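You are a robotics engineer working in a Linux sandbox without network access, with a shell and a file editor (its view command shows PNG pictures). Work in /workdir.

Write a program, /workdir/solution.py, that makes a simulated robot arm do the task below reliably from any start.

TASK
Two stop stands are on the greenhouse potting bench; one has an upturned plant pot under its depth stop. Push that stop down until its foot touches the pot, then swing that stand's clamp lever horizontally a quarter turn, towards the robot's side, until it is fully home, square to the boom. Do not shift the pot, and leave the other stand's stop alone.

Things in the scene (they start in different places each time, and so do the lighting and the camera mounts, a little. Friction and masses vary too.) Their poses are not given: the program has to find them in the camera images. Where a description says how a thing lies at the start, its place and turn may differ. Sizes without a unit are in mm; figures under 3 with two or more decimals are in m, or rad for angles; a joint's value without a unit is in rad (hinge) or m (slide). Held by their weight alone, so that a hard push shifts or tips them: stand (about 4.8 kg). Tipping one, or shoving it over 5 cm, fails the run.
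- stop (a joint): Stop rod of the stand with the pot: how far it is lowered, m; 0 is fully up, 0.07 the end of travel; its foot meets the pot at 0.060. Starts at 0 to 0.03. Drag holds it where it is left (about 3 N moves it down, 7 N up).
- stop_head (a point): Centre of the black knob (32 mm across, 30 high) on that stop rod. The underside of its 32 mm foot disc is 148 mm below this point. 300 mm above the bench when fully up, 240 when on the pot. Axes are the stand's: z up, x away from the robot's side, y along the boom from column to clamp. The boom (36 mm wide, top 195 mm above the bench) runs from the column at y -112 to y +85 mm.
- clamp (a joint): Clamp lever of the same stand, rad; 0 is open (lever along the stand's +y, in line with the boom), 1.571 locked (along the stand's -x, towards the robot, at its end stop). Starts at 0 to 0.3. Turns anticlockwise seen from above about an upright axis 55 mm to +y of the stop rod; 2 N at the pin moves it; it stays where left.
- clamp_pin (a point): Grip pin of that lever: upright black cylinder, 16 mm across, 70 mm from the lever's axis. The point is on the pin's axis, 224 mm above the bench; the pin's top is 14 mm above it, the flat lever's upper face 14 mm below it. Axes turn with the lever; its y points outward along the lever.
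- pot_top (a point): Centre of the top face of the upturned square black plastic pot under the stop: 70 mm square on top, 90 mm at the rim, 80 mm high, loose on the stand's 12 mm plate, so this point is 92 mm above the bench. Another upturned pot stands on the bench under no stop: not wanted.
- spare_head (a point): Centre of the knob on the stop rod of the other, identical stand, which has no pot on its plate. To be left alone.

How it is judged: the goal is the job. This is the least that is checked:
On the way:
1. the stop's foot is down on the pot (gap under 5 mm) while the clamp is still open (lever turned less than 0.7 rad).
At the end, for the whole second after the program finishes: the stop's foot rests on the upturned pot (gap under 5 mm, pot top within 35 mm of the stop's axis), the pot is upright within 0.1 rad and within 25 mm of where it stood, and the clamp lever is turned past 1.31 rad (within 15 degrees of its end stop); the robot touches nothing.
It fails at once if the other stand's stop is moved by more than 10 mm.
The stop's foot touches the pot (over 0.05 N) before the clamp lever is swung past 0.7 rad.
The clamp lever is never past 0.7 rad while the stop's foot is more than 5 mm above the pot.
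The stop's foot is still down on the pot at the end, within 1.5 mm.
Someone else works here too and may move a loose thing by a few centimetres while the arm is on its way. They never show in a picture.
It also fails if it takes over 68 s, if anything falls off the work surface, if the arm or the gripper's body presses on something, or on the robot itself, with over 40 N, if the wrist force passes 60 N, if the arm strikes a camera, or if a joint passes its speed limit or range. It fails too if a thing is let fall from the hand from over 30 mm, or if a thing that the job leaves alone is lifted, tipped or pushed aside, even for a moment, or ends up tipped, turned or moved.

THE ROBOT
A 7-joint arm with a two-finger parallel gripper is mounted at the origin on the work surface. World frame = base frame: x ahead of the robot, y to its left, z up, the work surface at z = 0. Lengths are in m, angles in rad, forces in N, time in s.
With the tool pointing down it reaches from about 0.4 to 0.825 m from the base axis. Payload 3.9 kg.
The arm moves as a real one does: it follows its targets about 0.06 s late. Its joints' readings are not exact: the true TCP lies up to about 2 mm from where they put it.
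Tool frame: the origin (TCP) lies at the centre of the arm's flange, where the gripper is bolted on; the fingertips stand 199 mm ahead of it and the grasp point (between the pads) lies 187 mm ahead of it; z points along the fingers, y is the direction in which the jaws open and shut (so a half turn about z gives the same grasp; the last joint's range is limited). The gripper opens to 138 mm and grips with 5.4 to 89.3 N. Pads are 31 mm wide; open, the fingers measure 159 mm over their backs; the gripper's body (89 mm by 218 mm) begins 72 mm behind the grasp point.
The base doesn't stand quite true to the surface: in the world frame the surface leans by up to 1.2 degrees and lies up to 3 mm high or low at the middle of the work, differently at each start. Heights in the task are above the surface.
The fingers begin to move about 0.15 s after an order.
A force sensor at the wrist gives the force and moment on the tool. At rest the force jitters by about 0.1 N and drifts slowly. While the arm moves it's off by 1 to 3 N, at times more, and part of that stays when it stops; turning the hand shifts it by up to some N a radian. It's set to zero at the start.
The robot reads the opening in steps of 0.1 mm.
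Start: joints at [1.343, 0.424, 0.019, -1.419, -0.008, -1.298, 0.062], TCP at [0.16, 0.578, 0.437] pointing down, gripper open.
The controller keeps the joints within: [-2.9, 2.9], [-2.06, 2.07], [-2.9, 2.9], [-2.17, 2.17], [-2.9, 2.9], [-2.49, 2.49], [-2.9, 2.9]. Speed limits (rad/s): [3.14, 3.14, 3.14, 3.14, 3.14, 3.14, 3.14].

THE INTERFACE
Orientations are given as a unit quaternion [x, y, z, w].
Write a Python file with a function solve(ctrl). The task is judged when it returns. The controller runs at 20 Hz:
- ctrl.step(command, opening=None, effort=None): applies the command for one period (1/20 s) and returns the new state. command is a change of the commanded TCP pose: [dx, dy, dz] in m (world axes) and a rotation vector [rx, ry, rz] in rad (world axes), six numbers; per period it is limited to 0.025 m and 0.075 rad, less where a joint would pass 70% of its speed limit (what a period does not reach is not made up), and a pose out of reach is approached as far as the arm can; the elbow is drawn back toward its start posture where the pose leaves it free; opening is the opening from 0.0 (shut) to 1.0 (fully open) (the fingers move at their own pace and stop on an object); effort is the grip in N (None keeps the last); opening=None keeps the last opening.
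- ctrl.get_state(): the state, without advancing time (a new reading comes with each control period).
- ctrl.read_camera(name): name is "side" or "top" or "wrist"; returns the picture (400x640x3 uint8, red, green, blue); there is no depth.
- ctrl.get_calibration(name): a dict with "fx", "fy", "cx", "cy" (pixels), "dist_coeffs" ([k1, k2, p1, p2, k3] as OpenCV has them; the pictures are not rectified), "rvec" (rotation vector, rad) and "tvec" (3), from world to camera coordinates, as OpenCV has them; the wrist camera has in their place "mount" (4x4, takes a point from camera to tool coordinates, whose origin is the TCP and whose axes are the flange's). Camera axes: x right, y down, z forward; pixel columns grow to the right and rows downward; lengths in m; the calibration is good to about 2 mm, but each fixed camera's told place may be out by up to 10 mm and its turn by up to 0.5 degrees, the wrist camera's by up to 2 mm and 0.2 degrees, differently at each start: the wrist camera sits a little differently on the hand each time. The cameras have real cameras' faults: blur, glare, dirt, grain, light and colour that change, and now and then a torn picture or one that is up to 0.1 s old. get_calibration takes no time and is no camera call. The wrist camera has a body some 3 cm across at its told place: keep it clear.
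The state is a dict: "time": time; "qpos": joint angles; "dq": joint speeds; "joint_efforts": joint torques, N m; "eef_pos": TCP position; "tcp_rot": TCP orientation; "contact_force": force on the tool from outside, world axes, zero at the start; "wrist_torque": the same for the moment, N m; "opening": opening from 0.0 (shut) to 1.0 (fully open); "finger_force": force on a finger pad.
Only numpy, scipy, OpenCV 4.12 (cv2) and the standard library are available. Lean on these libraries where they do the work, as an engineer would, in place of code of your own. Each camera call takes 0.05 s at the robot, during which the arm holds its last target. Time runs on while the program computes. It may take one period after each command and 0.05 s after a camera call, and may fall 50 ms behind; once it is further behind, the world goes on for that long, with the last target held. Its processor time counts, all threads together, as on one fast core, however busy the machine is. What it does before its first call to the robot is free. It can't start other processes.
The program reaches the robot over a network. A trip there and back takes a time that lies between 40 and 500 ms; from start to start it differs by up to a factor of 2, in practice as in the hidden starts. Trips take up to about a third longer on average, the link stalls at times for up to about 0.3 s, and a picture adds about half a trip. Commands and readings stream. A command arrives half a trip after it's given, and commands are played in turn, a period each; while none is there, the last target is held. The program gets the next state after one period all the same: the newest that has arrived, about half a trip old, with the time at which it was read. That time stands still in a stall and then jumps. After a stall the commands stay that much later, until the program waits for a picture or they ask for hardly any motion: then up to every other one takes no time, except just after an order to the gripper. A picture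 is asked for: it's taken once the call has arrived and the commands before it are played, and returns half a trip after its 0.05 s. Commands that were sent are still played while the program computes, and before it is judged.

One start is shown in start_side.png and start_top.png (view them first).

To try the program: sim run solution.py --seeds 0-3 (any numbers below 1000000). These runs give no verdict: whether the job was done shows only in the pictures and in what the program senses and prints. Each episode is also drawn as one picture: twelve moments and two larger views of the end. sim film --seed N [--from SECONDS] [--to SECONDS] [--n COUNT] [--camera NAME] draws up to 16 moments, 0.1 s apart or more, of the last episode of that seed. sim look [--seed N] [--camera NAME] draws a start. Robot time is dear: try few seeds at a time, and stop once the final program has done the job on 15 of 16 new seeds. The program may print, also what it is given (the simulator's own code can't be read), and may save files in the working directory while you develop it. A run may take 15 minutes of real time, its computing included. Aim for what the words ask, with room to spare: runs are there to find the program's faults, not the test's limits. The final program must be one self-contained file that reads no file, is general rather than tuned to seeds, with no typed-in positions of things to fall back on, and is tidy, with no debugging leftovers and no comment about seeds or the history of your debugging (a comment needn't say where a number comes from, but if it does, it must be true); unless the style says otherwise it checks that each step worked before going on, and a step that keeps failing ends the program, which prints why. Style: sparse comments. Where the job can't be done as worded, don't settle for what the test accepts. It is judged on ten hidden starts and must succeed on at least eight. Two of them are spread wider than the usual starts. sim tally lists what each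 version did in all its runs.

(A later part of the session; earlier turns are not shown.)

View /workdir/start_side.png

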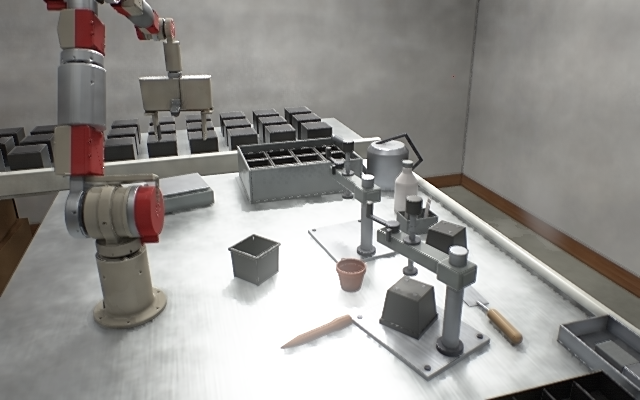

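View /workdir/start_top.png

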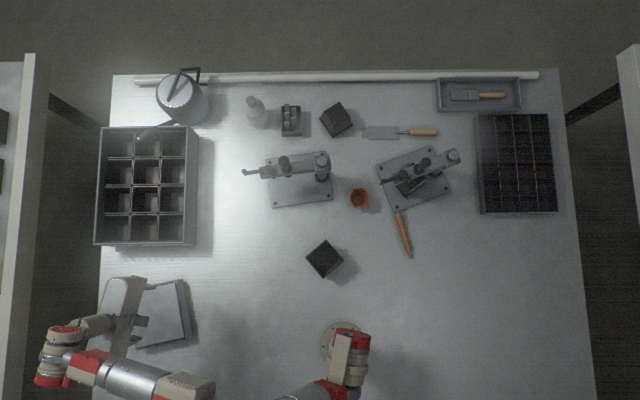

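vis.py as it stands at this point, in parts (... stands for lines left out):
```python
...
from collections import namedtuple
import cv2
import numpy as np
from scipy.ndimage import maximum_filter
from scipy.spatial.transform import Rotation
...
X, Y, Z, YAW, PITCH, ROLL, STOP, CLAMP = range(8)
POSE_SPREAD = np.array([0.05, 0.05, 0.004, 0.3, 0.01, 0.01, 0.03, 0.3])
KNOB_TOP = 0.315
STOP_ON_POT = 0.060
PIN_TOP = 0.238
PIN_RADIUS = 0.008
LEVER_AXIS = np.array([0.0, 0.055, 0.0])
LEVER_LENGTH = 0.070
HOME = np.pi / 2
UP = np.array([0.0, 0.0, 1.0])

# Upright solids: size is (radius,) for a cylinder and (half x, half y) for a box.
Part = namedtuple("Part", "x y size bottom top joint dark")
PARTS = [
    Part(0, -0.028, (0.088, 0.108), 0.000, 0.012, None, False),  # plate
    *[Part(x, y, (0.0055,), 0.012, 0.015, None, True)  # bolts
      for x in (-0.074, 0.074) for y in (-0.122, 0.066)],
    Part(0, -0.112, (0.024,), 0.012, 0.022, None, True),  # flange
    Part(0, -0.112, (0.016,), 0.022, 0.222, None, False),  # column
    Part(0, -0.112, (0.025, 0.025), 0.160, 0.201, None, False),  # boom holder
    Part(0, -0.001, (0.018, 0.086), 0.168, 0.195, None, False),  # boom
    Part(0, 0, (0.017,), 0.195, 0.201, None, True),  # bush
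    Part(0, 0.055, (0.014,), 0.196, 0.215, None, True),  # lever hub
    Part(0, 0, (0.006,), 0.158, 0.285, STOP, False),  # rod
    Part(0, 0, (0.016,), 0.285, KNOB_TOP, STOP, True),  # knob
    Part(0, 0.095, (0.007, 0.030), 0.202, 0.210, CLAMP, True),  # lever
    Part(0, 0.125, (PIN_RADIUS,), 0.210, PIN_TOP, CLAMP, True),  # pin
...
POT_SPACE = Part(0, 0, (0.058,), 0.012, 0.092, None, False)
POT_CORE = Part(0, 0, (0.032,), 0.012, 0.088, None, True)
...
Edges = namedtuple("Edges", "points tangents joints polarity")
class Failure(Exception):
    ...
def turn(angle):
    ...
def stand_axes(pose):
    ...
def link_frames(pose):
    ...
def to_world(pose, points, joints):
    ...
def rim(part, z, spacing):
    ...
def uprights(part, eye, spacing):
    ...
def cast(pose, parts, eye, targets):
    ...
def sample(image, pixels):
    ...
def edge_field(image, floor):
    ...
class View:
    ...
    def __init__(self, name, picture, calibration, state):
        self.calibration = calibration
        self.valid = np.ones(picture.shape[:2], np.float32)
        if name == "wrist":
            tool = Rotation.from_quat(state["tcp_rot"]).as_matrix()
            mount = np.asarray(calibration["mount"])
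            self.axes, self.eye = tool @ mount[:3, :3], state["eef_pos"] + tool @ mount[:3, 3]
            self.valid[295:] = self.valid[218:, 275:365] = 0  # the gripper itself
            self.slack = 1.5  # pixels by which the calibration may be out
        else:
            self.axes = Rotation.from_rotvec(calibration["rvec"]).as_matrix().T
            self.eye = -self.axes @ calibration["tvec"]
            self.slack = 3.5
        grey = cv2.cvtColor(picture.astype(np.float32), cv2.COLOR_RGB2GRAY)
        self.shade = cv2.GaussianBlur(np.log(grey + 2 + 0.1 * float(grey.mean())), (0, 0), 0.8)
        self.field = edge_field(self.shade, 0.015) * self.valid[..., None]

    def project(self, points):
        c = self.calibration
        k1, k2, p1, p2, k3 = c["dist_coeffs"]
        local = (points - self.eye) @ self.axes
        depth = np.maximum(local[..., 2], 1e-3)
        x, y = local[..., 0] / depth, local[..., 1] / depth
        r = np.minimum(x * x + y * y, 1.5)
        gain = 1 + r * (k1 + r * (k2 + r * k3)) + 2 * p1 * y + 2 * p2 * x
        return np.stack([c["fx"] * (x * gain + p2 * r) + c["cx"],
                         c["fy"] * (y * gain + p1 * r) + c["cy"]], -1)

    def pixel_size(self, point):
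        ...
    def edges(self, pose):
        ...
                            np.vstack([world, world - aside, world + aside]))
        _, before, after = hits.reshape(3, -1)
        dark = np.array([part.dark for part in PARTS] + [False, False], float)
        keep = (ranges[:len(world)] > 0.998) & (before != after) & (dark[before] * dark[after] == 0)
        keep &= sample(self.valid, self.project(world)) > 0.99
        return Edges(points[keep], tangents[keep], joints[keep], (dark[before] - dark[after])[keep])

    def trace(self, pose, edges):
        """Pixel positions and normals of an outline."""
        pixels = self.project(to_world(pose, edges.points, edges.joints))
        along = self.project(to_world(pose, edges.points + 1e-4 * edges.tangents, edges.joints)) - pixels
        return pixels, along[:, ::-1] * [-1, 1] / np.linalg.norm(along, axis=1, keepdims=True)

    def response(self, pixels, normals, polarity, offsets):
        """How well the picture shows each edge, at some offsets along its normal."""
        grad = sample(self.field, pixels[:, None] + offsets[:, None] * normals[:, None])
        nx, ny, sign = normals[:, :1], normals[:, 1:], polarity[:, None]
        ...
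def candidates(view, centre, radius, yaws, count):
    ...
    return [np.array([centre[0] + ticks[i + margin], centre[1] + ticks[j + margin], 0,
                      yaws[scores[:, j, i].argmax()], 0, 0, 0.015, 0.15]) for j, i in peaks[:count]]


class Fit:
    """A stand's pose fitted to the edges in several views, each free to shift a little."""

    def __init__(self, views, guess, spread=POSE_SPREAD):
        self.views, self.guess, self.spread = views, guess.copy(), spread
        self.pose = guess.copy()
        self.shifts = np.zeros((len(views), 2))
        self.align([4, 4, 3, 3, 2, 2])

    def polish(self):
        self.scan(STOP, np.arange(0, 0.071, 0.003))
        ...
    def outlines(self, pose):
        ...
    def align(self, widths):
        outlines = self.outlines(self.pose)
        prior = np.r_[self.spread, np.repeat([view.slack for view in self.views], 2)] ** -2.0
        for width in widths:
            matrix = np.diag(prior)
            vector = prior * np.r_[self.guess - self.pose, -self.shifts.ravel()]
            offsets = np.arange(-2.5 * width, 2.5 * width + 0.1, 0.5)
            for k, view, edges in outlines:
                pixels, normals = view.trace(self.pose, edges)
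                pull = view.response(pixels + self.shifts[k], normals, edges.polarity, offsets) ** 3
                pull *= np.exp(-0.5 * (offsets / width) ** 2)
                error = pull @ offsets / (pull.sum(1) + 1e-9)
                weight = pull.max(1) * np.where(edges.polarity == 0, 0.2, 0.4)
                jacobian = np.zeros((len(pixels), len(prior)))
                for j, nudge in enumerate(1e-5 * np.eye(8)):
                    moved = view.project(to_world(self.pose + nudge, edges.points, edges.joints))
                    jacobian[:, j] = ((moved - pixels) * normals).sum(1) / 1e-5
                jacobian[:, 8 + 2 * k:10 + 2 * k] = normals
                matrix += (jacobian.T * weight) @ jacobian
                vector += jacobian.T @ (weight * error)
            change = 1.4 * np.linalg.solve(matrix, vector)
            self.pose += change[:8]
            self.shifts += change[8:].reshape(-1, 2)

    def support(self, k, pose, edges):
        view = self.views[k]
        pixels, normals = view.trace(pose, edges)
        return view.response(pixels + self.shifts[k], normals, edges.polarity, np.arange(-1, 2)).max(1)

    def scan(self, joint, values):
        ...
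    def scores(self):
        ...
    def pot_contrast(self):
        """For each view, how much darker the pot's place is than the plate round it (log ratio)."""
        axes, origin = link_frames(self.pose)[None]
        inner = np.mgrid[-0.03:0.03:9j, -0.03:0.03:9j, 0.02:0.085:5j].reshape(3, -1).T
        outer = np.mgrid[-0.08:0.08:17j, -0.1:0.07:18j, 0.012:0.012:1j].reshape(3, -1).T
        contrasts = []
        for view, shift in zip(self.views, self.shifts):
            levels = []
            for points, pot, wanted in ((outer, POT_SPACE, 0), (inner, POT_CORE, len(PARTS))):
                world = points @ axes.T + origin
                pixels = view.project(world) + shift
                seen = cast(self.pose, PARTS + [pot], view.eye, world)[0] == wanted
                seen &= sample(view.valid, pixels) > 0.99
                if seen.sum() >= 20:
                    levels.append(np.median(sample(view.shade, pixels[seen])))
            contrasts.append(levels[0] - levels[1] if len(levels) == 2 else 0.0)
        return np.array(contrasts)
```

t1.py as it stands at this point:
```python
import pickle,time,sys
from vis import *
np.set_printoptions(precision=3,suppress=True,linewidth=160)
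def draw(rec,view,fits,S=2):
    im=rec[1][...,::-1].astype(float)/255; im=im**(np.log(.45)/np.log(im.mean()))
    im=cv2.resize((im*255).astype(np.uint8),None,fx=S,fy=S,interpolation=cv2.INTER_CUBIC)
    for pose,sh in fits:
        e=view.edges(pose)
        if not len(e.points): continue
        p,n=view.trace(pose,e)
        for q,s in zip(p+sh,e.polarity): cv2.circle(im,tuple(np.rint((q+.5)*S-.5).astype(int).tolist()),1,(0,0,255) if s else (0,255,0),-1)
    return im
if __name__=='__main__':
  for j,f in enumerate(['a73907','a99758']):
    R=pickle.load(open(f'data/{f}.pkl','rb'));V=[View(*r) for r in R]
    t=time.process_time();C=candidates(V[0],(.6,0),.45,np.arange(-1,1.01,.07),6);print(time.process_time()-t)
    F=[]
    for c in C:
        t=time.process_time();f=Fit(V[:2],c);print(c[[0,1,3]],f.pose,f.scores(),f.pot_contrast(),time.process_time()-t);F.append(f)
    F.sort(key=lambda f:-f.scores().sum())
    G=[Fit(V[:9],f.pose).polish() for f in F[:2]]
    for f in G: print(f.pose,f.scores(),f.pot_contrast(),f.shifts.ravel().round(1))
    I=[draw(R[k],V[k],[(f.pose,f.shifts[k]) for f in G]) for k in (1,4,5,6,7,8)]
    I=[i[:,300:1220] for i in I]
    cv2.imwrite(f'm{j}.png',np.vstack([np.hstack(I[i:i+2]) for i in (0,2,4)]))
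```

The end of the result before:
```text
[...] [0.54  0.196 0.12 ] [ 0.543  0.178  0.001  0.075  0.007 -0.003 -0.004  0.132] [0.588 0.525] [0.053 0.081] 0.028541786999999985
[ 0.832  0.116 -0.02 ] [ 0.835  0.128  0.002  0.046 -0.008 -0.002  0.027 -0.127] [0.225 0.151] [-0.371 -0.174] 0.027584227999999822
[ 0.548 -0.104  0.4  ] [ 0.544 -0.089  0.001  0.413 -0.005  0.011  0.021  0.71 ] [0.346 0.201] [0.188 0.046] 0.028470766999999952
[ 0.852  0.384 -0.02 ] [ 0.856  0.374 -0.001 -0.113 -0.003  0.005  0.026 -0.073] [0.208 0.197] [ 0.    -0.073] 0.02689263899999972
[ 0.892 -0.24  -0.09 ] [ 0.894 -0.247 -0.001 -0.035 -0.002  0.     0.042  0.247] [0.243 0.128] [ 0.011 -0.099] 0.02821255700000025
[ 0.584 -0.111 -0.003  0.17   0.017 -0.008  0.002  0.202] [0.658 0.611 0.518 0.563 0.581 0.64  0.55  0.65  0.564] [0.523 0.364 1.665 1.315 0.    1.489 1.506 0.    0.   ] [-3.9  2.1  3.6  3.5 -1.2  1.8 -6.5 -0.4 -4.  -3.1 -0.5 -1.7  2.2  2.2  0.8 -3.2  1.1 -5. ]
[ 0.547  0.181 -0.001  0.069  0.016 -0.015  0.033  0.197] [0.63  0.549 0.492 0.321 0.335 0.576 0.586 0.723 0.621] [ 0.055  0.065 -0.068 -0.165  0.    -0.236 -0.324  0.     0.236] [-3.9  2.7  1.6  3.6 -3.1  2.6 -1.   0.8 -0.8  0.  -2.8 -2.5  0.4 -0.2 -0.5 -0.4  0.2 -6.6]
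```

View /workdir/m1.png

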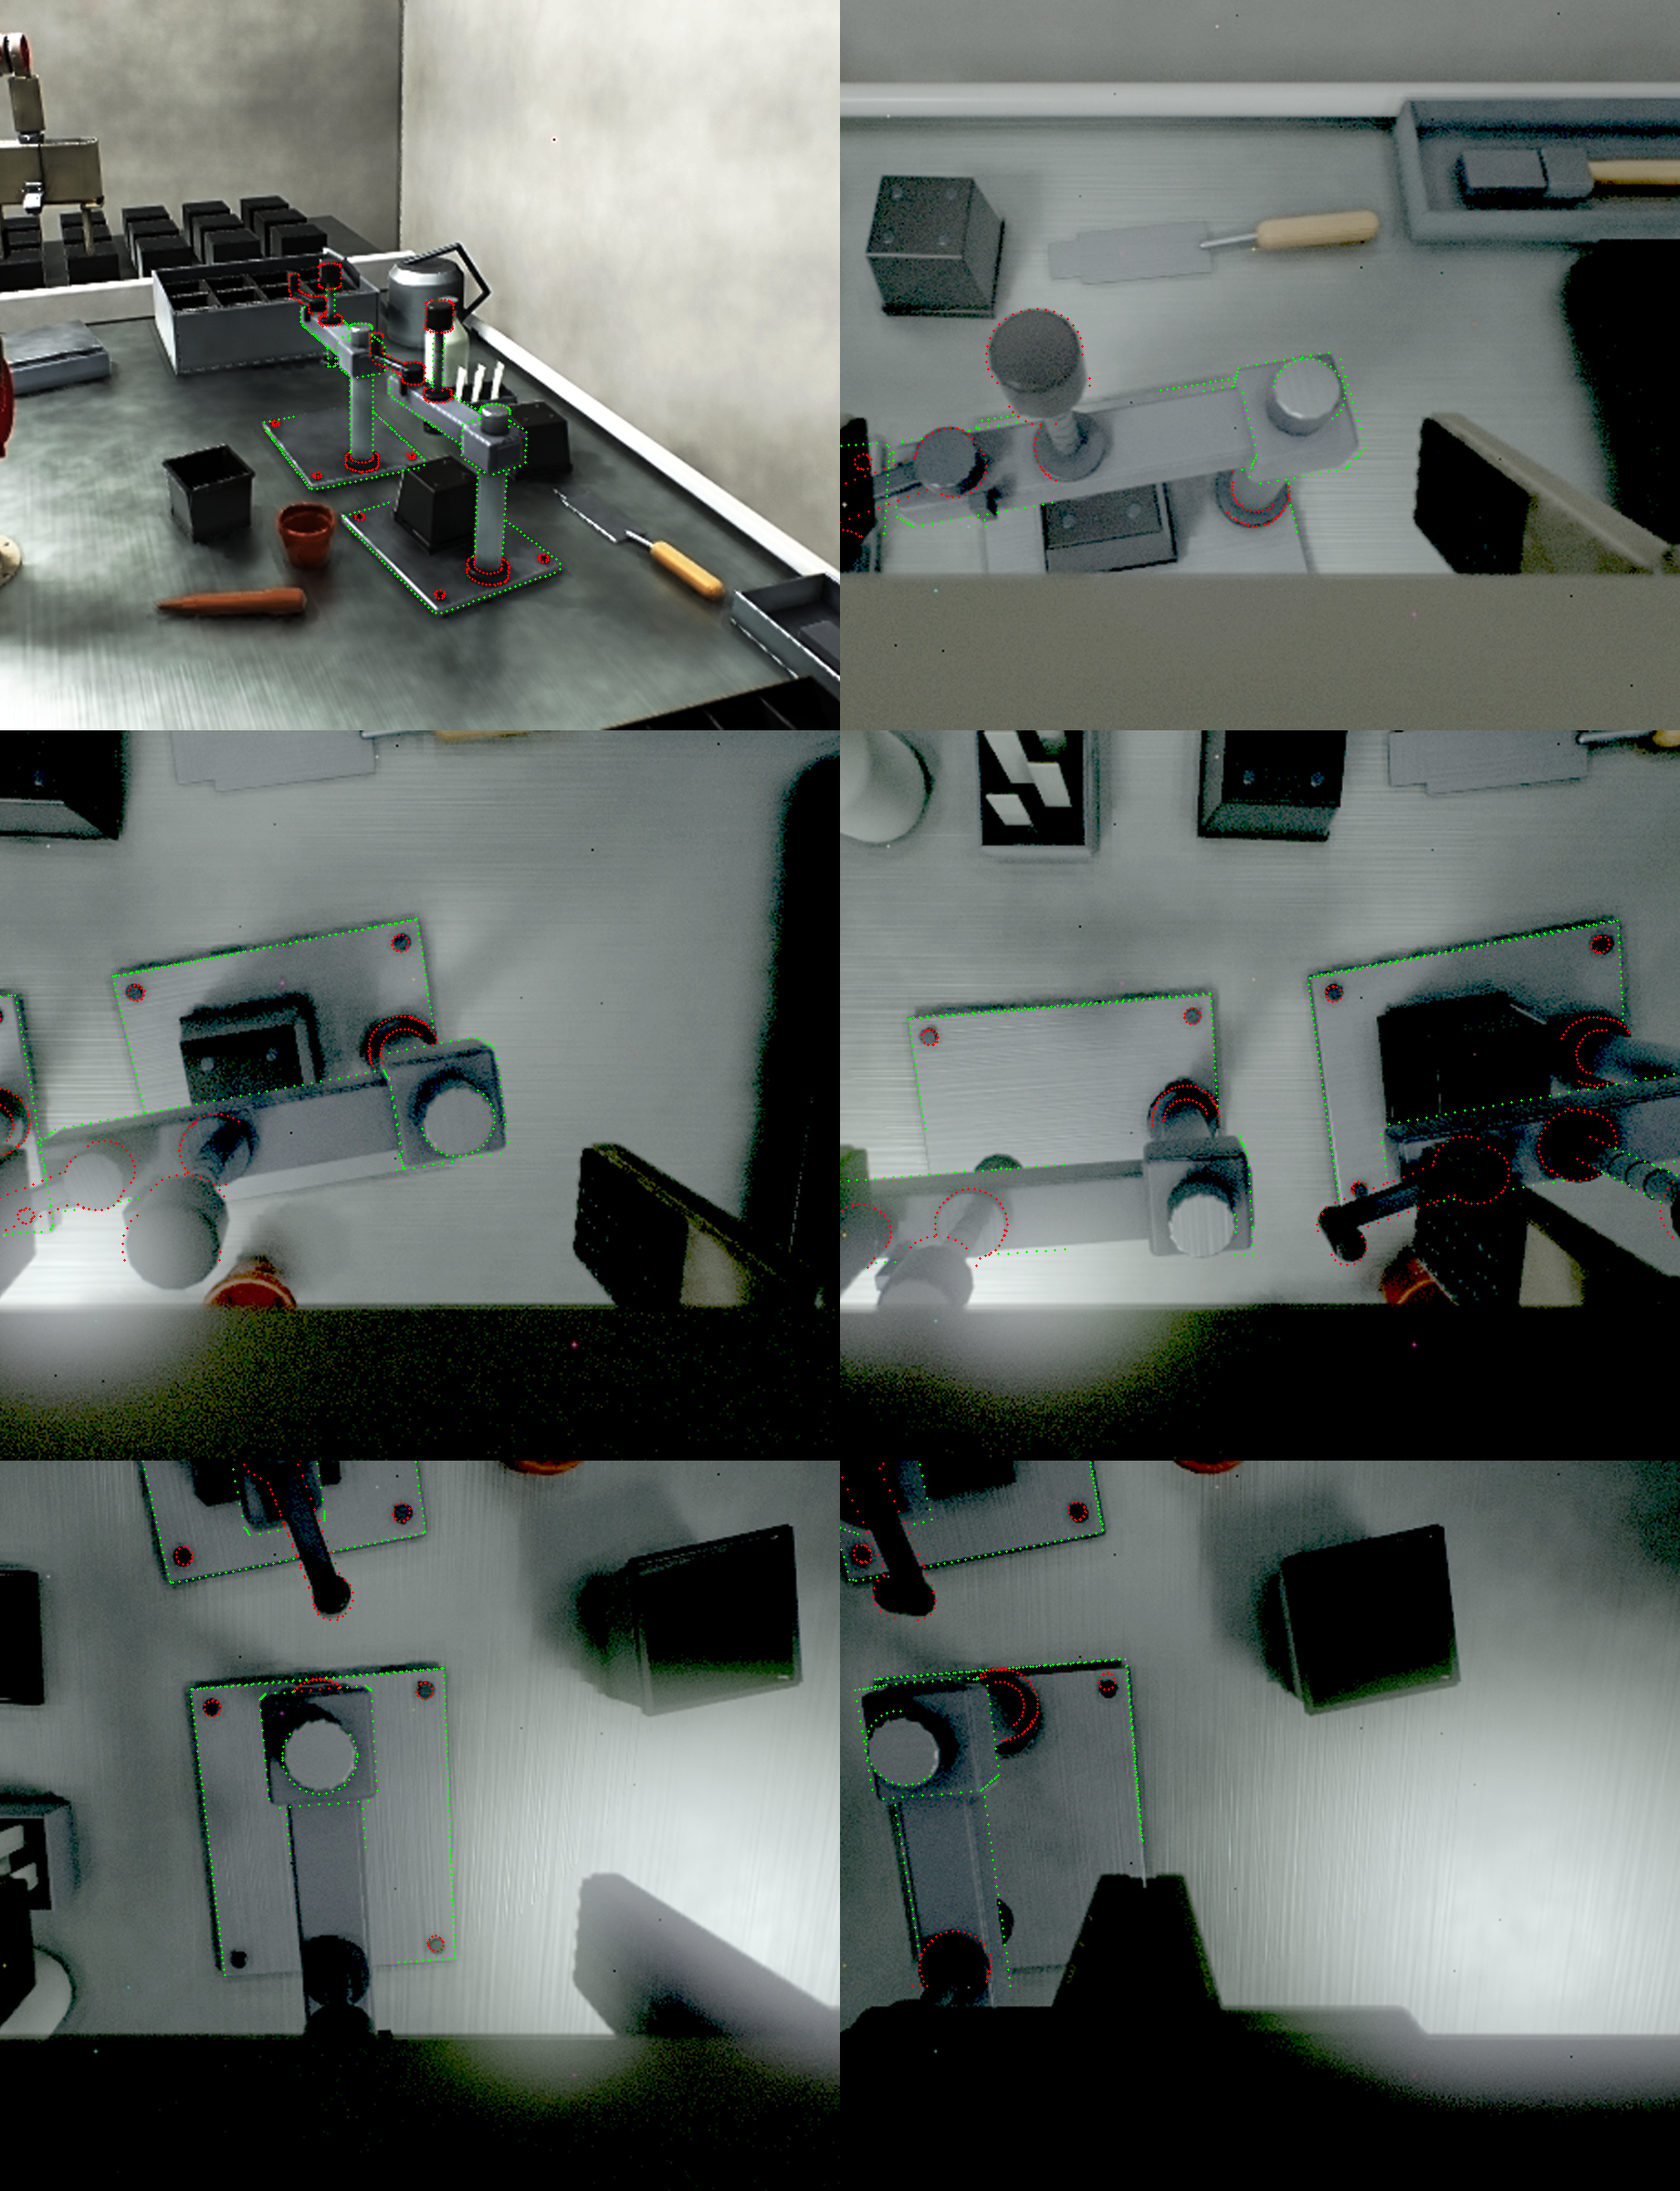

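```bash
cd /workdir; python3 - <<'E'
s=open('vis.py').read()
def rep(a,b):
    global s
    assert a in s,a
    s=s.replace(a,b)
rep("self.slack = 1.5  # pixels by which the calibration may be out","self.slack = np.repeat([0.0015, 0.004], 3)")
rep("self.slack = 3.5","self.slack = np.repeat([0.005, 0.005], 3)")
rep('''    def project(self, points):
        c = self.calibration
        k1, k2, p1, p2, k3 = c["dist_coeffs"]
        local = (points - self.eye) @ self.axes
''','''    def project(self, points, shift=np.zeros(6)):
        """Pixels of world points; shift corrects the camera's told place and turn."""
        c = self.calibration
        k1, k2, p1, p2, k3 = c["dist_coeffs"]
        local = (points - self.eye - shift[:3]) @ (self.axes @ cv2.Rodrigues(shift[3:])[0])
''')
rep('''    def trace(self, pose, edges):
        """Pixel positions and normals of an outline."""
        pixels = self.project(to_world(pose, edges.points, edges.joints))
        along = self.project(to_world(pose, edges.points + 1e-4 * edges.tangents, edges.joints)) - pixels
''','''    def trace(self, pose, edges, shift):
        """Pixel positions and normals of an outline."""
        pixels, ahead = (self.project(to_world(pose, points, edges.joints), shift)
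                         for points in (edges.points, edges.points + 1e-4 * edges.tangents))
        along = ahead - pixels
''')
rep("np.zeros((len(views), 2))","np.zeros((len(views), 6))")
rep("np.r_[self.spread, np.repeat([view.slack for view in self.views], 2)] ** -2.0","np.concatenate([POSE_SPREAD] + [view.slack for view in self.views]) ** -2.0")
rep("def __init__(self, views, guess, spread=POSE_SPREAD):\n        self.views, self.guess, self.spread = views, guess.copy(), spread\n        self.pose = guess.copy()","def __init__(self, views, guess):\n        self.views, self.pose, self.guess = views, guess.copy(), guess.copy()\n        self.guess[[Z, PITCH, ROLL]] = 0")
rep("view.trace(self.pose, edges)\n                pull = view.response(pixels + self.shifts[k],","view.trace(self.pose, edges, shift)\n                pull = view.response(pixels,")
rep("            for k, view, edges in outlines:\n","            for k, view, edges in outlines:\n                shift = self.shifts[k]\n")
rep('''                for j, nudge in enumerate(1e-5 * np.eye(8)):
                    moved = view.project(to_world(self.pose + nudge, edges.points, edges.joints))
                    jacobian[:, j] = ((moved - pixels) * normals).sum(1) / 1e-5
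                jacobian[:, 8 + 2 * k:10 + 2 * k] = normals
''','''                for j, nudge in zip(np.r_[0:8, 8 + 6 * k:14 + 6 * k], 1e-5 * np.eye(14)):
                    world = to_world(self.pose + nudge[:8], edges.points, edges.joints)
                    moved = view.project(world, shift + nudge[8:])
                    jacobian[:, j] = ((moved - pixels) * normals).sum(1) / 1e-5
''')
rep("reshape(-1, 2)","reshape(-1, 6)")
rep("view.trace(pose, edges)\n        return view.response(pixels + self.shifts[k],","view.trace(pose, edges, self.shifts[k])\n        return view.response(pixels,")
rep("view.project(world) + shift","view.project(world, shift)")
rep('''UP = np.array([0.0, 0.0, 1.0])
''','''UP = np.array([0.0, 0.0, 1.0])

PERIOD = 0.05
FINGER_LENGTH = 0.199
FULL_OPENING = 0.138
CAGE_OPENING = 0.040
PIN_OVERLAP = 0.014
TRAVEL_HEIGHT = 0.36  # of the fingertips
MIN_SCORE = 0.40
MIN_POT_CONTRAST = 0.2
TRIES = 3
''')
open('vis.py','w').write(s)
t=open('t1.py').read().replace("view.trace(pose,e)","view.trace(pose,e,sh)").replace("p+sh,","p,").replace("f.shifts.ravel().round(1)","'\\n',(f.shifts*1e3).round(1)")
open('t1.py','w').write(t)
E
cat > act.py <<'E'


def hand_rotation(yaw, tilt=0.0):
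    """Fingers down, then tipped outwards by tilt; at yaw 0 the camera is on the far side."""
    return Rotation.from_euler("xyz", [np.pi, -tilt, yaw])


class Arm:
    """Motion of the point between the fingertips."""

    def __init__(self, ctrl):
        self.ctrl = ctrl
        self.state = ctrl.get_state()
        self.trips = []

    @property
    def rotation(self):
        return Rotation.from_quat(self.state["tcp_rot"])

    @property
    def tip(self):
        return self.state["eef_pos"] + self.rotation.apply(FINGER_LENGTH * UP)

    def look(self, *names):
        shots = []
        for name in names:
            before = self.ctrl.get_state()["time"]
            picture = self.ctrl.read_camera(name)
            self.state = self.ctrl.get_state()
            if shots:
                self.trips.append((self.state["time"] - before - PERIOD) / 1.5)
            shots.append((name, picture, self.ctrl.get_calibration(name), self.state))
        return [View(*shot) for shot in shots]

    def hold(self):
        self.state = self.ctrl.step(np.zeros(6))

    def set_jaws(self, width):
        self.state = self.ctrl.step(np.zeros(6), width / FULL_OPENING, 30.0)

    def step(self, old, new):
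        shift = new[0] - old[0] - new[1].apply(FINGER_LENGTH * UP) + old[1].apply(FINGER_LENGTH * UP)
        self.state = self.ctrl.step(np.r_[shift, (new[1] * old[1].inv()).as_rotvec()])

    def settle(self):
        """Wait until the commands sent have been played and the arm is still."""
        played = self.state["time"] + 1.3 * np.median(self.trips) + 0.1
        still = 0
        while still < 2 and self.state["time"] < played + 1.0:
            self.hold()
            still = still + 1 if self.state["time"] > played and abs(self.state["dq"]).max() < 0.02 else 0

    def move(self, tip, rotation, tolerance=0.02):
        for _ in range(TRIES):
            start, start_rotation = self.tip, self.rotation
            shift, twist = tip - start, (rotation * start_rotation.inv()).as_rotvec()
            length = max(np.linalg.norm(shift), 0.35 * np.linalg.norm(twist))
            u = np.linspace(0, 1, int((0.4 + length / 0.3) / PERIOD))
            poses = [(start + s * shift, Rotation.from_rotvec(s * twist) * start_rotation)
                     for s in u * u * (3 - 2 * u)]
            for old, new in zip(poses, poses[1:]):
                self.step(old, new)
            self.settle()
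            error = np.linalg.norm(self.tip - tip)
            if error < tolerance:
                return
        if error > tolerance + 0.004:
            raise Failure(f"the arm stays {1000 * error:.0f} mm from {tip.round(3)}")

    def rise(self):
        self.move(np.r_[self.tip[:2], TRAVEL_HEIGHT], self.rotation)

    def feel(self, path, start, end, speed, limit):
        """Follow path(s) until the resistance has grown by limit. Returns s there, or None."""
        forces = []
        for _ in range(3):
            self.hold()
            forces.append(self.state["contact_force"])
        zero = np.median(forces, 0)

        def resistance():
            return (zero - self.state["contact_force"]) @ (path(s + 1e-4)[0] - path(s)[0]) / 1e-4

        s, pace, times = start, 0.0, [-2.0, -1.0]
        while True:
            if s >= end or resistance() > limit:
                self.settle()
                if resistance() > 0.8 * limit:
                    return s
                if s >= end:
                    return None
                pace = 0.0
            times.append(self.state["time"])
            if times[-1] == times[-3]:  # the link has stalled
                self.hold()
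                continue
            pace = min(speed, pace + 0.005, 0.004 + 0.4 * np.sqrt(end - s))
            self.step(path(s), path(s + pace * PERIOD))
            s += pace * PERIOD


def best_fits(views, guesses):
    fits = sorted((Fit(views, guess) for guess in guesses), key=lambda fit: -fit.scores().mean())
    distinct = []
    for fit in fits:
        if all(np.linalg.norm(fit.pose[:2] - other.pose[:2]) > 0.16 for other in distinct):
            distinct.append(fit)
    return distinct


def find_stands(arm):
    """The stands in the fixed cameras, the likelier to hold the pot first."""
    for _ in range(TRIES):
        views = arm.look("top", "side")
        guesses = candidates(views[0], (0.5, 0.0), 0.55, np.arange(-1.2, 1.2, 0.07), 12)
        fits = [fit for fit in best_fits(views, guesses)[:2] if fit.scores().mean() > MIN_SCORE]
        if len(fits) == 2:
            break
    if not fits:
        raise Failure("no stand found in the fixed cameras")
    return sorted(fits, key=lambda fit: -fit.pot_contrast().mean())


def refit(arm, earlier):
    """Find the stand afresh; the earlier views are used too unless it has been moved since."""
    pose = earlier.pose
    for _ in range(TRIES):
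        views = arm.look("side", "wrist")
        guesses = candidates(views[1], pose, 0.08, pose[YAW] + np.arange(-0.4, 0.41, 0.05), 2)
        guesses = [pose] + [np.r_[guess[:STOP], pose[STOP:]] for guess in guesses]
        fit = best_fits(views, guesses)[0].polish()
        if fit.scores().mean() > MIN_SCORE:
            change = fit.pose - pose
            if np.linalg.norm(change[:2]) > 0.008 or abs(change[YAW]) > 0.04:
                return fit
            return Fit(earlier.views + views, fit.pose).polish() if earlier.views else fit
    raise Failure("lost sight of the stand")


def inspect(arm, earlier, back=0.04, tilt=0.0):
    pose = earlier.pose
    spot = pose[:3] + turn(pose[YAW]) @ [-back, 0.01, TRAVEL_HEIGHT]
    arm.set_jaws(0.0)
    arm.move(spot, hand_rotation(pose[YAW], tilt))
    return refit(arm, earlier)


def choose_stand(arm):
    stands = find_stands(arm)
    arm.set_jaws(0.0)
    arm.rise()
    for stand in stands:
        fit = inspect(arm, stand, back=0.14, tilt=0.3)
        if np.mean([stand.pot_contrast().mean(), fit.pot_contrast()[-1]]) > MIN_POT_CONTRAST:
            return inspect(arm, fit)
    raise Failure("no pot seen under either stop")


def push_stop(arm, pose):
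    """Press the knob down with shut fingertips. Returns the bench height felt, or None."""
    axis, rotation = stand_axes(pose)[:, 2], hand_rotation(pose[YAW])

    def path(depth):
        return pose[:3] + (KNOB_TOP - depth) * axis, rotation

    near = STOP_ON_POT - 0.006
    arm.move(*path(-0.015), tolerance=0.0015)
    depth = arm.feel(path, -0.015, near, 0.03, 14.0)
    if depth is None:
        depth = arm.feel(path, near, STOP_ON_POT + 0.012, 0.004, 7.0)
    bench = arm.tip[2] - (KNOB_TOP - STOP_ON_POT)
    arm.rise()
    return bench if depth is not None and abs(bench - pose[Z]) < 0.007 else None


def swing_lever(arm, pose):
    """Straddle the pin and push it round with one pad. True if the end stop was felt."""
    axes = stand_axes(pose)
    play = CAGE_OPENING / 2 - PIN_RADIUS

    def path(arc, lift=0.0):
        angle = max(arc / LEVER_LENGTH, pose[CLAMP])
        lead = play + arc - angle * LEVER_LENGTH
        tip = LEVER_AXIS + turn(angle) @ [-lead, LEVER_LENGTH, PIN_TOP - PIN_OVERLAP + lift]
        return pose[:3] + axes @ tip, hand_rotation(pose[YAW] + angle - HOME)

    start, home = pose[CLAMP] * LEVER_LENGTH - play, HOME * LEVER_LENGTH
    near = max(home - 0.006, start)
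    arm.set_jaws(CAGE_OPENING)
    arm.move(*path(start, 0.10))
    arm.move(*path(start, 0.03), tolerance=0.0015)
    arc = None
    if arm.feel(lambda s: path(start, -s), -0.03, 0.0, 0.02, 6.0) is None:
        arc = arm.feel(path, start, near, 0.035, 12.0)
        if arc is None:
            arc = arm.feel(path, near, home + 0.012, 0.003, 4.0)
        arm.move(arm.tip + arm.rotation.apply([0, -0.8 * play, 0]), arm.rotation)
    arm.rise()
    return arc is not None and abs(arc - home) < 0.012


def lower_stop(arm, fit):
    for _ in range(TRIES):
        bench = push_stop(arm, fit.pose)
        fit.views = []
        fit = inspect(arm, fit)
        if bench is not None and abs(fit.pose[STOP] - STOP_ON_POT) < 0.008:
            return fit, bench
        print(f"The stop is not seated (seen {1000 * fit.pose[STOP]:.0f} mm down).")
    raise Failure("the stop would not seat on the pot")


def lock_clamp(arm, fit, bench):
    for _ in range(TRIES):
        fit.pose[Z] = bench
        felt = swing_lever(arm, fit.pose)
        fit.views = []
        fit = inspect(arm, fit)
        if felt and fit.pose[CLAMP] > HOME - 0.1:
            return fit
        print(f"The lever is not confirmed home (seen at {fit.pose[CLAMP]:.2f} rad).")
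    raise Failure("the lever would not go home")


def solve(ctrl):
    cv2.setNumThreads(1)
    arm = Arm(ctrl)
    try:
        fit, bench = lower_stop(arm, choose_stand(arm))
        pose = lock_clamp(arm, fit, bench).pose
        print(f"Done: stop seen {1000 * pose[STOP]:.1f} mm down, lever at {pose[CLAMP]:.2f} rad.")
    except Failure as reason:
        print(f"Giving up: {reason}.")
E
cat > wrap.py <<'E'


import pickle
np.set_printoptions(precision=4,suppress=True,linewidth=170)
_solve=solve
class Log:
    def __init__(s,c): s.c=c;s.pics=[];s.steps=[];s.marks=[]
    def __getattr__(s,n): return getattr(s.c,n)
    def step(s,cmd,*a):
        st=s.c.step(cmd,*a);s.steps.append((np.array(cmd),st));return st
    def read_camera(s,n):
        im=s.c.read_camera(n);s.pics.append((n,im,s.c.get_calibration(n),s.c.get_state()));return im
def solve(ctrl):
    global refit,find_stands
    L=Log(ctrl);r0,f0,fe=refit,find_stands,Arm.feel;fits=[]
    def show(n,f): print(n,'%.1f'%ctrl.get_state()['time'],f.pose,f.scores().round(2),f.pot_contrast().round(2));fits.append((len(L.pics),f.pose.copy(),f.shifts.copy()))
    def refit(*a,**k): f=r0(*a,**k);show('fit',f);return f
    def find_stands(a):
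        F=f0(a)
        for f in F: show('stand',f)
        return F
    def feel(a,path,s0,s1,*k):
        i=len(L.steps);r=fe(a,path,s0,s1,*k);F=np.array([s['contact_force'] for _,s in L.steps[i:]]);L.marks.append((i,len(L.steps)))
        print(' feel %.1f'%a.state['time'],'%.4f..%.4f'%(s0,s1),r and round(r,4),'err',((a.tip-path(r or s1)[0])*1e3).round(1),'F0',F[0].round(1),'F1',F[-1].round(1),'max',np.linalg.norm(F-F[0],axis=1).max().round(1),'q4,q7',a.state['qpos'][[3,6]].round(2));return r
    Arm.feel=feel
    try: _solve(L)
    finally:
        refit,find_stands,Arm.feel=r0,f0,fe
        n='data/r%d.pkl'%int(abs(ctrl.get_calibration('top')['tvec'][0])*1e6);print(n);pickle.dump((L.pics,L.steps,L.marks,fits),open(n,'wb'))
E
python3 t1.py | tail -22; cat vis.py act.py > solution.py; cat solution.py wrap.py > dbg.py; sim run dbg.py --seeds 1
```

```text
[ 0.852  0.384 -0.02 ] [ 0.858  0.377 -0.001 -0.11  -0.003  0.005  0.026 -0.083] [0.207 0.195] [ 0.001 -0.073] 0.029836675999999507
[ 0.892 -0.24  -0.09 ] [ 0.895 -0.244 -0.001 -0.037 -0.002  0.001  0.042  0.252] [0.242 0.129] [ 0.009 -0.098] 0.03087885400000001
[ 0.585 -0.111 -0.005  0.169  0.014 -0.005  0.     0.181] [0.66  0.611 0.51  0.581 0.606 0.639 0.573 0.654 0.598] [0.516 0.363 1.556 1.304 0.    1.492 1.496 0.    0.   ] 
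 [[ 1.7 -4.8 -1.1  4.3  5.6  1.7]
 [-2.9  2.9  2.   3.4 -3.6 -0.7]
 [ 0.6 -0.2  0.3  2.8  1.5 -2. ]
 [-1.3 -2.8  1.4  1.2 10.4  0.7]
 [-1.8 -2.3  0.6 -4.3  4.4 -1.6]
 [-0.1 -1.  -0.3 -3.2 -1.2  0.9]
 [ 0.   1.7 -1.3  4.2 -3.5 -4.3]
 [ 1.4  2.3 -0.3 -3.9 -0.1 -0.4]
 [ 1.3  2.6  0.2 -6.9 -1.1 -3.8]]
[ 0.547  0.182 -0.     0.071  0.015 -0.014  0.028  0.196] [0.625 0.53  0.489 0.462 0.345 0.584 0.593 0.726 0.613] [ 0.055  0.071 -0.067 -0.13   0.    -0.241 -0.324  0.     0.241] 
 [[  2.7  -3.6   1.1   4.4   6.4   0.1]
 [ -0.9   3.5   2.7   4.6  -2.1  -0.6]
 [  1.3  -0.5   0.7   2.7   4.5  -1.9]
 [  0.6  -2.   -0.2   1.3   7.3   1.3]
 [ -0.3  -0.3  -0.3   0.1   0.9  -0.1]
 [ -1.1  -0.8   0.7  -3.5   2.8  -0.8]
 [ -0.    0.3  -0.   -0.6  -2.4  -1.1]
 [ -0.5   0.9  -0.4  -1.4   0.6  -2.1]
 [ -0.1   2.5  -0.7 -12.4  -0.2  -4.4]]
seed 1: ran (41.87 s, 2.47 s of it while the program computed)
  peaks (forces smoothed over 0.04 s; joint_speed as a share of its limit): {'wrist_N': 14.81, 'joint_speed': 0.39}
  printed:
    stand 1.3 [ 0.5847 -0.1061 -0.0007  0.1723  0.0127 -0.0033 -0.0154  0.1788] [0.65 0.59] [0.52 0.36]
    stand 1.3 [ 0.5426  0.1822  0.0001  0.0767  0.0049  0.0009 -0.0053  0.1242] [0.58 0.53] [0.05 0.09]
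    fit 7.7 [ 0.5875 -0.1143 -0.0043  0.1613  0.0191 -0.0044 -0.0014  0.2184] [0.6  0.73] [0.33 2.23]
    fit 11.0 [ 0.5866 -0.1145 -0.0041  0.1639  0.0181 -0.0064 -0.0007  0.2092] [0.61 0.73 0.61 0.73] [0.33 2.23 0.31 1.95]
     feel 15.9 -0.0150..0.0540 None err [ 0.1  0.2 -0.6] F0 [-1.5  0.2  0.2] F1 [-1.4  0.3  2.8] max 3.4 q4,q7 [-1.38 -0.3 ]
     feel 17.6 0.0540..0.0720 0.0586 err [0.2 0.3 1.7] F0 [-1.3  0.4  2.8] F1 [-2.7  0.9 14.2] max 11.5 q4,q7 [-1.38 -0.29]
    fit 20.7 [ 0.5865 -0.1143 -0.0044  0.1677  0.0137 -0.0075  0.0621  0.1967] [0.61 0.73] [0.4  1.97]
     feel 27.3 -0.0300..0.0000 None err [-0.1  0.1 -0.2] F0 [-1.4  1.   0.1] F1 [-1.7  0.9  0.1] max 0.8 q4,q7 [-1.56  1.27]
     feel 31.9 0.0018..0.1040 None err [ 0.1 -0.4 -0.1] F0 [-1.6  0.8  0.1] F1 [-2.1  0.5 -0.2] max 3.1 q4,q7 [-1.67 -0.16]
     feel 35.8 0.1040..0.1220 0.114 err [-0.3  2.  -0.1] F0 [-2.1  0.6 -0.2] F1 [-1.2  5.9  2.5] max 5.9 q4,q7 [-1.65 -0.33]
    fit 40.5 [ 0.5862 -0.1152 -0.0036  0.1771  0.0146 -0.0079  0.0619  1.574 ] [0.61 0.7 ] [0.41 1.96]
    Done: stop seen 61.9 mm down, lever at 1.57 rad.
    data/r99758.pkl
seed 1 drawn, picture: /workdir/pics/film_4_1.png
1 run
```

View /workdir/pics/film_4_1.png

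```bash
cd /workdir; ls . data; cat > fr.py <<'E'
import pickle,sys,numpy as np
from scipy.spatial.transform import Rotation as R
np.set_printoptions(precision=1,suppress=True,linewidth=170)
P,S,M,F=pickle.load(open(sys.argv[1],'rb'))
for a,b in M:
    print('--')
    for c,s in S[a:b:4]:
        r=R.from_quat(s['tcp_rot']);print('%.2f'%s['time'],(s['eef_pos']+r.apply([0,0,.199]))*1e3,r.inv().apply(s['contact_force']-S[a][1]['contact_force']),'%.1f %.1f %.3f'%(s['opening']*138,s['finger_force'],abs(s['dq']).max()))
print([round(p[3]['time'],2) for p in P])
E
python3 fr.py data/r99758.pkl
```

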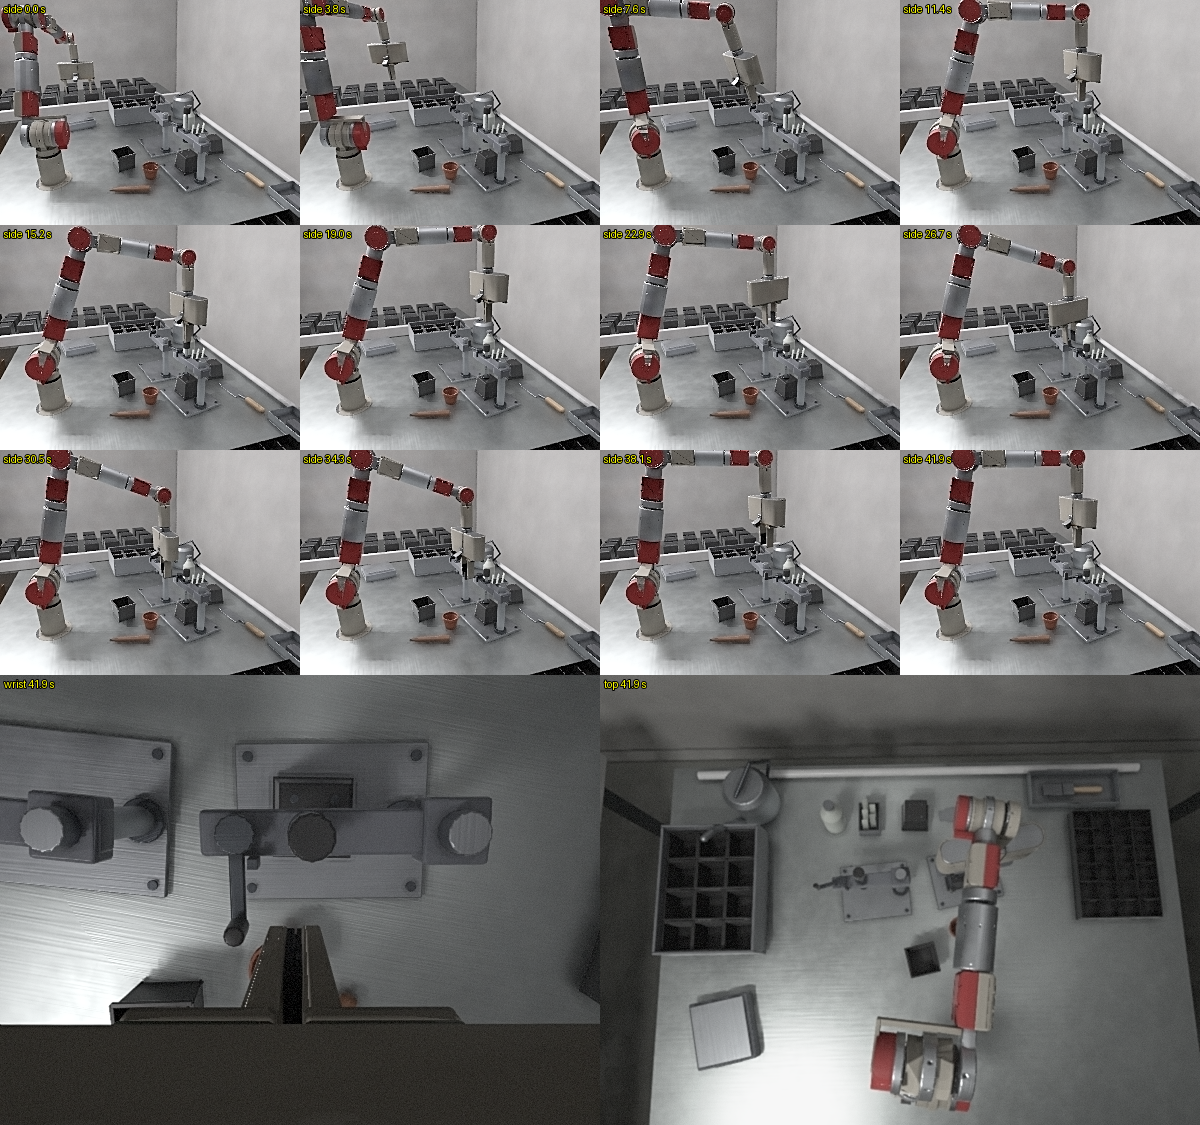

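```text
.:
act.py
data
dbg.py
m.png
m0.png
m1.png
p0.py
p1.py
pics
solution.py
start_side.png
start_top.png
t1.py
t2.py
tri.py
vis.py
wrap.py

data:
a73907.pkl
a99758.pkl
r99758.pkl
--
12.86 [ 592.8 -112.4  326. ] [0. 0. 0.] 0.4 0.0 0.037
13.05 [ 592.6 -112.3  325.9] [ 0.  0. -0.] 0.4 0.0 0.033
13.25 [ 592.6 -112.4  325.5] [ 0.3 -0.1 -0.2] 0.4 0.0 0.030
13.45 [ 592.5 -112.4  321.6] [ 0.   0.4 -0.2] 0.4 0.0 0.072
13.66 [ 592.3 -112.4  315.3] [0.5 0.3 0.2] 0.4 0.0 0.074
13.86 [ 592.3 -112.4  310.4] [-0.3 -0.4 -3.2] 0.4 1.6 0.075
14.07 [ 592.2 -112.4  304.1] [-0.2  0.1 -2.9] 0.4 1.5 0.075
14.26 [ 592.1 -112.5  298.8] [-0.   0.1 -3.3] 0.4 1.5 0.072
14.46 [ 592.  -112.5  293.4] [ 0.3 -0.6 -2.6] 0.4 1.5 0.071
14.65 [ 591.9 -112.5  287.5] [ 0.6  0.3 -3.1] 0.4 1.6 0.070
14.86 [ 591.8 -112.5  279.8] [ 0.7 -0.1 -3.3] 0.4 1.6 0.069
15.06 [ 591.7 -112.5  273.3] [ 0.7 -0.2 -3. ] 0.4 1.5 0.070
15.25 [ 591.6 -112.5  267.5] [ 0.5 -0.1 -2.6] 0.4 1.5 0.070
15.46 [ 591.5 -112.5  261.2] [ 0.5  0.  -2.9] 0.4 1.5 0.070
15.67 [ 591.4 -112.5  256.5] [ 0.4 -0.1 -2.2] 0.4 1.4 0.020
15.86 [ 591.5 -112.5  256.3] [ 0.2 -0.1 -2.5] 0.4 1.4 0.012
--
15.91 [ 591.5 -112.5  256.3] [0. 0. 0.] 0.4 1.4 0.010
16.11 [ 591.5 -112.5  256.2] [-0.1  0.3 -0. ] 0.4 1.4 0.011
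16.31 [ 591.4 -112.5  255.5] [0.2 0.1 0.1] 0.4 1.4 0.022
16.51 [ 591.4 -112.6  254.8] [0.1 0.3 0. ] 0.4 1.4 0.009
16.71 [ 591.4 -112.5  254.2] [ 0.2  0.1 -0.1] 0.4 1.4 0.008
16.91 [ 591.4 -112.5  254.1] [ 0.   0.2 -3.4] 0.4 3.1 0.007
17.12 [ 591.4 -112.5  254. ] [-0.2  0.1 -6.6] 0.4 4.7 0.006
17.31 [ 591.4 -112.6  254. ] [-0.8 -0.4 -9.8] 0.4 6.3 0.004
17.51 [ 591.4 -112.6  254. ] [ -1.2  -0.6 -11.1] 0.4 7.0 0.006
--
25.16 [556.2   7.7 253.2] [0. 0. 0.] 40.1 0.0 0.017
25.35 [556.4   7.5 252.9] [ 0.1 -0.1 -0.2] 40.1 0.0 0.021
25.55 [555.8   7.3 251.9] [0.1 0.2 0.2] 40.1 0.0 0.026
25.74 [555.8   7.2 248.6] [0.2 0.3 0.3] 40.1 0.0 0.047
25.95 [555.8   7.2 244.5] [-0.2  0.1 -0.3] 40.1 0.0 0.045
26.15 [555.8   7.1 240.5] [0.1 0.4 0.2] 40.1 0.0 0.046
26.34 [555.7   7.1 236.7] [-0.1  0.   0.1] 40.1 0.0 0.046
26.55 [555.7   7.1 232.5] [0.1 0.5 0.2] 40.1 0.0 0.046
26.74 [555.6   7.1 228.7] [ 0.1  0.5 -0.2] 40.1 0.0 0.048
26.95 [555.6   7.  224.5] [-0.2  0.2 -0.1] 40.1 0.0 0.042
27.14 [555.9   7.1 223.2] [ 0.1  0.2 -0.3] 40.1 0.0 0.028
--
27.31 [555.4   7.  222.3] [0. 0. 0.] 40.1 0.0 0.008
27.50 [555.5   7.  222.2] [-0.2  0.2  0.3] 40.1 0.0 0.008
27.71 [555.8   7.  222.2] [-0.1 -0.3 -0.5] 40.1 0.0 0.020
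27.90 [552.7   6.1 219.2] [-0.1 -0.4  0.7] 40.1 0.0 0.070
28.11 [546.4   4.8 220.6] [-0.3 -0.4 -0.1] 40.1 0.0 0.085
28.30 [543.3   0.5 222.1] [-0.4 -2.6  1.4] 40.1 1.0 0.521
28.50 [537.5  -3.6 222.2] [-0.1 -2.7  0.8] 40.1 1.0 0.536
28.71 [532.   -8.3 222.3] [-0.6 -1.5  1.2] 40.1 1.0 0.531
28.89 [527.6 -13.  222.4] [-0.5 -1.9  0.7] 40.1 1.0 0.537
29.10 [523.1 -18.8 222.5] [-0.9 -2.   1.5] 40.1 1.0 0.545
29.30 [519.3 -24.7 222.6] [-1.4 -1.6  1.1] 40.1 1.1 0.552
29.50 [516.  -31.1 222.7] [-1.4 -2.1  1.3] 40.1 1.1 0.555
29.70 [513.3 -38.1 222.8] [-0.4 -2.1  1.2] 40.1 1.0 0.559
29.91 [511.3 -45.4 222.9] [-0.3 -1.3  1. ] 40.1 1.0 0.562
30.10 [510.2 -52.3 222.9] [-0.5 -1.9  1.1] 40.1 1.0 0.560
30.31 [509.8 -59.8 223. ] [ 0.4 -1.4  0.5] 40.1 1.0 0.561
30.51 [510.2 -66.9 223. ] [ 0.6 -1.2  0. ] 40.1 0.9 0.534
30.70 [510.5 -73.2 223. ] [ 1.4 -0.9  0.2] 40.1 0.8 0.397
30.90 [509.8 -75.3 223.7] [ 0.4 -0.4  0.9] 40.1 0.7 0.045
31.08 [509.8 -75.4 223.9] [ 0.6 -1.1  0.3] 40.1 0.9 0.039
31.31 [510.  -76.7 223.8] [-1.1 -1.2 -1.2] 40.1 1.0 0.041
31.50 [510.5 -76.7 223.5] [-1.2 -0.5 -0.5] 40.1 0.6 0.030
31.70 [511.3 -76.5 223.5] [-1.  -0.1  0.1] 40.1 0.4 0.027
31.90 [511.8 -76.5 223.6] [-0.6  0.2  0.4] 40.1 0.3 0.024
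--
31.95 [511.8 -76.5 223.7] [0. 0. 0.] 40.1 0.2 0.026
32.16 [512.  -76.4 223.7] [ 0.2  0.4 -0.1] 40.1 0.1 0.020
32.35 [512.  -76.4 223.8] [ 0.3  0.3 -0.3] 40.1 0.1 0.045
32.56 [512.2 -76.4 223.7] [ 0.1 -0.5 -0.9] 40.1 0.5 0.053
32.76 [512.4 -76.7 223.7] [-0.3 -1.4 -1.6] 40.1 0.9 0.051
32.95 [512.6 -77.7 223.7] [-0.2 -1.4 -1.8] 40.1 0.9 0.051
33.15 [512.7 -78.5 223.7] [ 0.1 -1.3 -1.5] 40.1 0.9 0.050
33.35 [512.8 -79.1 223.7] [ 0.5 -1.1 -1.3] 40.1 0.9 0.050
33.56 [513.  -79.7 223.7] [ 0.7 -1.3 -1.2] 40.1 0.8 0.027
33.76 [513.1 -80.3 223.7] [ 0.9 -1.1 -1.1] 40.1 0.8 0.072
33.94 [513.3 -80.9 223.7] [ 1.  -1.  -1.2] 40.1 0.8 0.054
34.13 [513.5 -81.4 223.7] [ 1.3 -0.9 -1.3] 40.1 0.8 0.054
34.35 [513.7 -82.1 223.7] [ 1.3 -0.7 -1.4] 40.1 0.8 0.052
34.56 [514.  -82.6 223.7] [ 1.3 -0.9 -1.7] 40.1 0.8 0.051
34.75 [514.1 -83.1 223.7] [ 1.2 -0.8 -1.6] 40.1 0.8 0.051
34.96 [514.3 -83.1 223.7] [ 1.5 -1.5 -1.9] 40.1 1.2 0.049
35.15 [514.5 -83.1 223.6] [ 1.7 -2.5 -2.1] 40.1 1.7 0.051
35.34 [514.7 -83.2 223.6] [ 2.1 -3.8 -2.2] 40.1 2.2 0.048
35.54 [514.7 -83.4 223.6] [ 2.3 -4.1 -2.2] 40.1 2.4 0.048
35.75 [514.6 -83.8 223.6] [ 2.  -4.6 -2.6] 40.1 2.7 0.009
[0.19, 0.49, 7.06, 7.36, 10.03, 10.29, 20.1, 20.38, 39.85, 40.15]
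```

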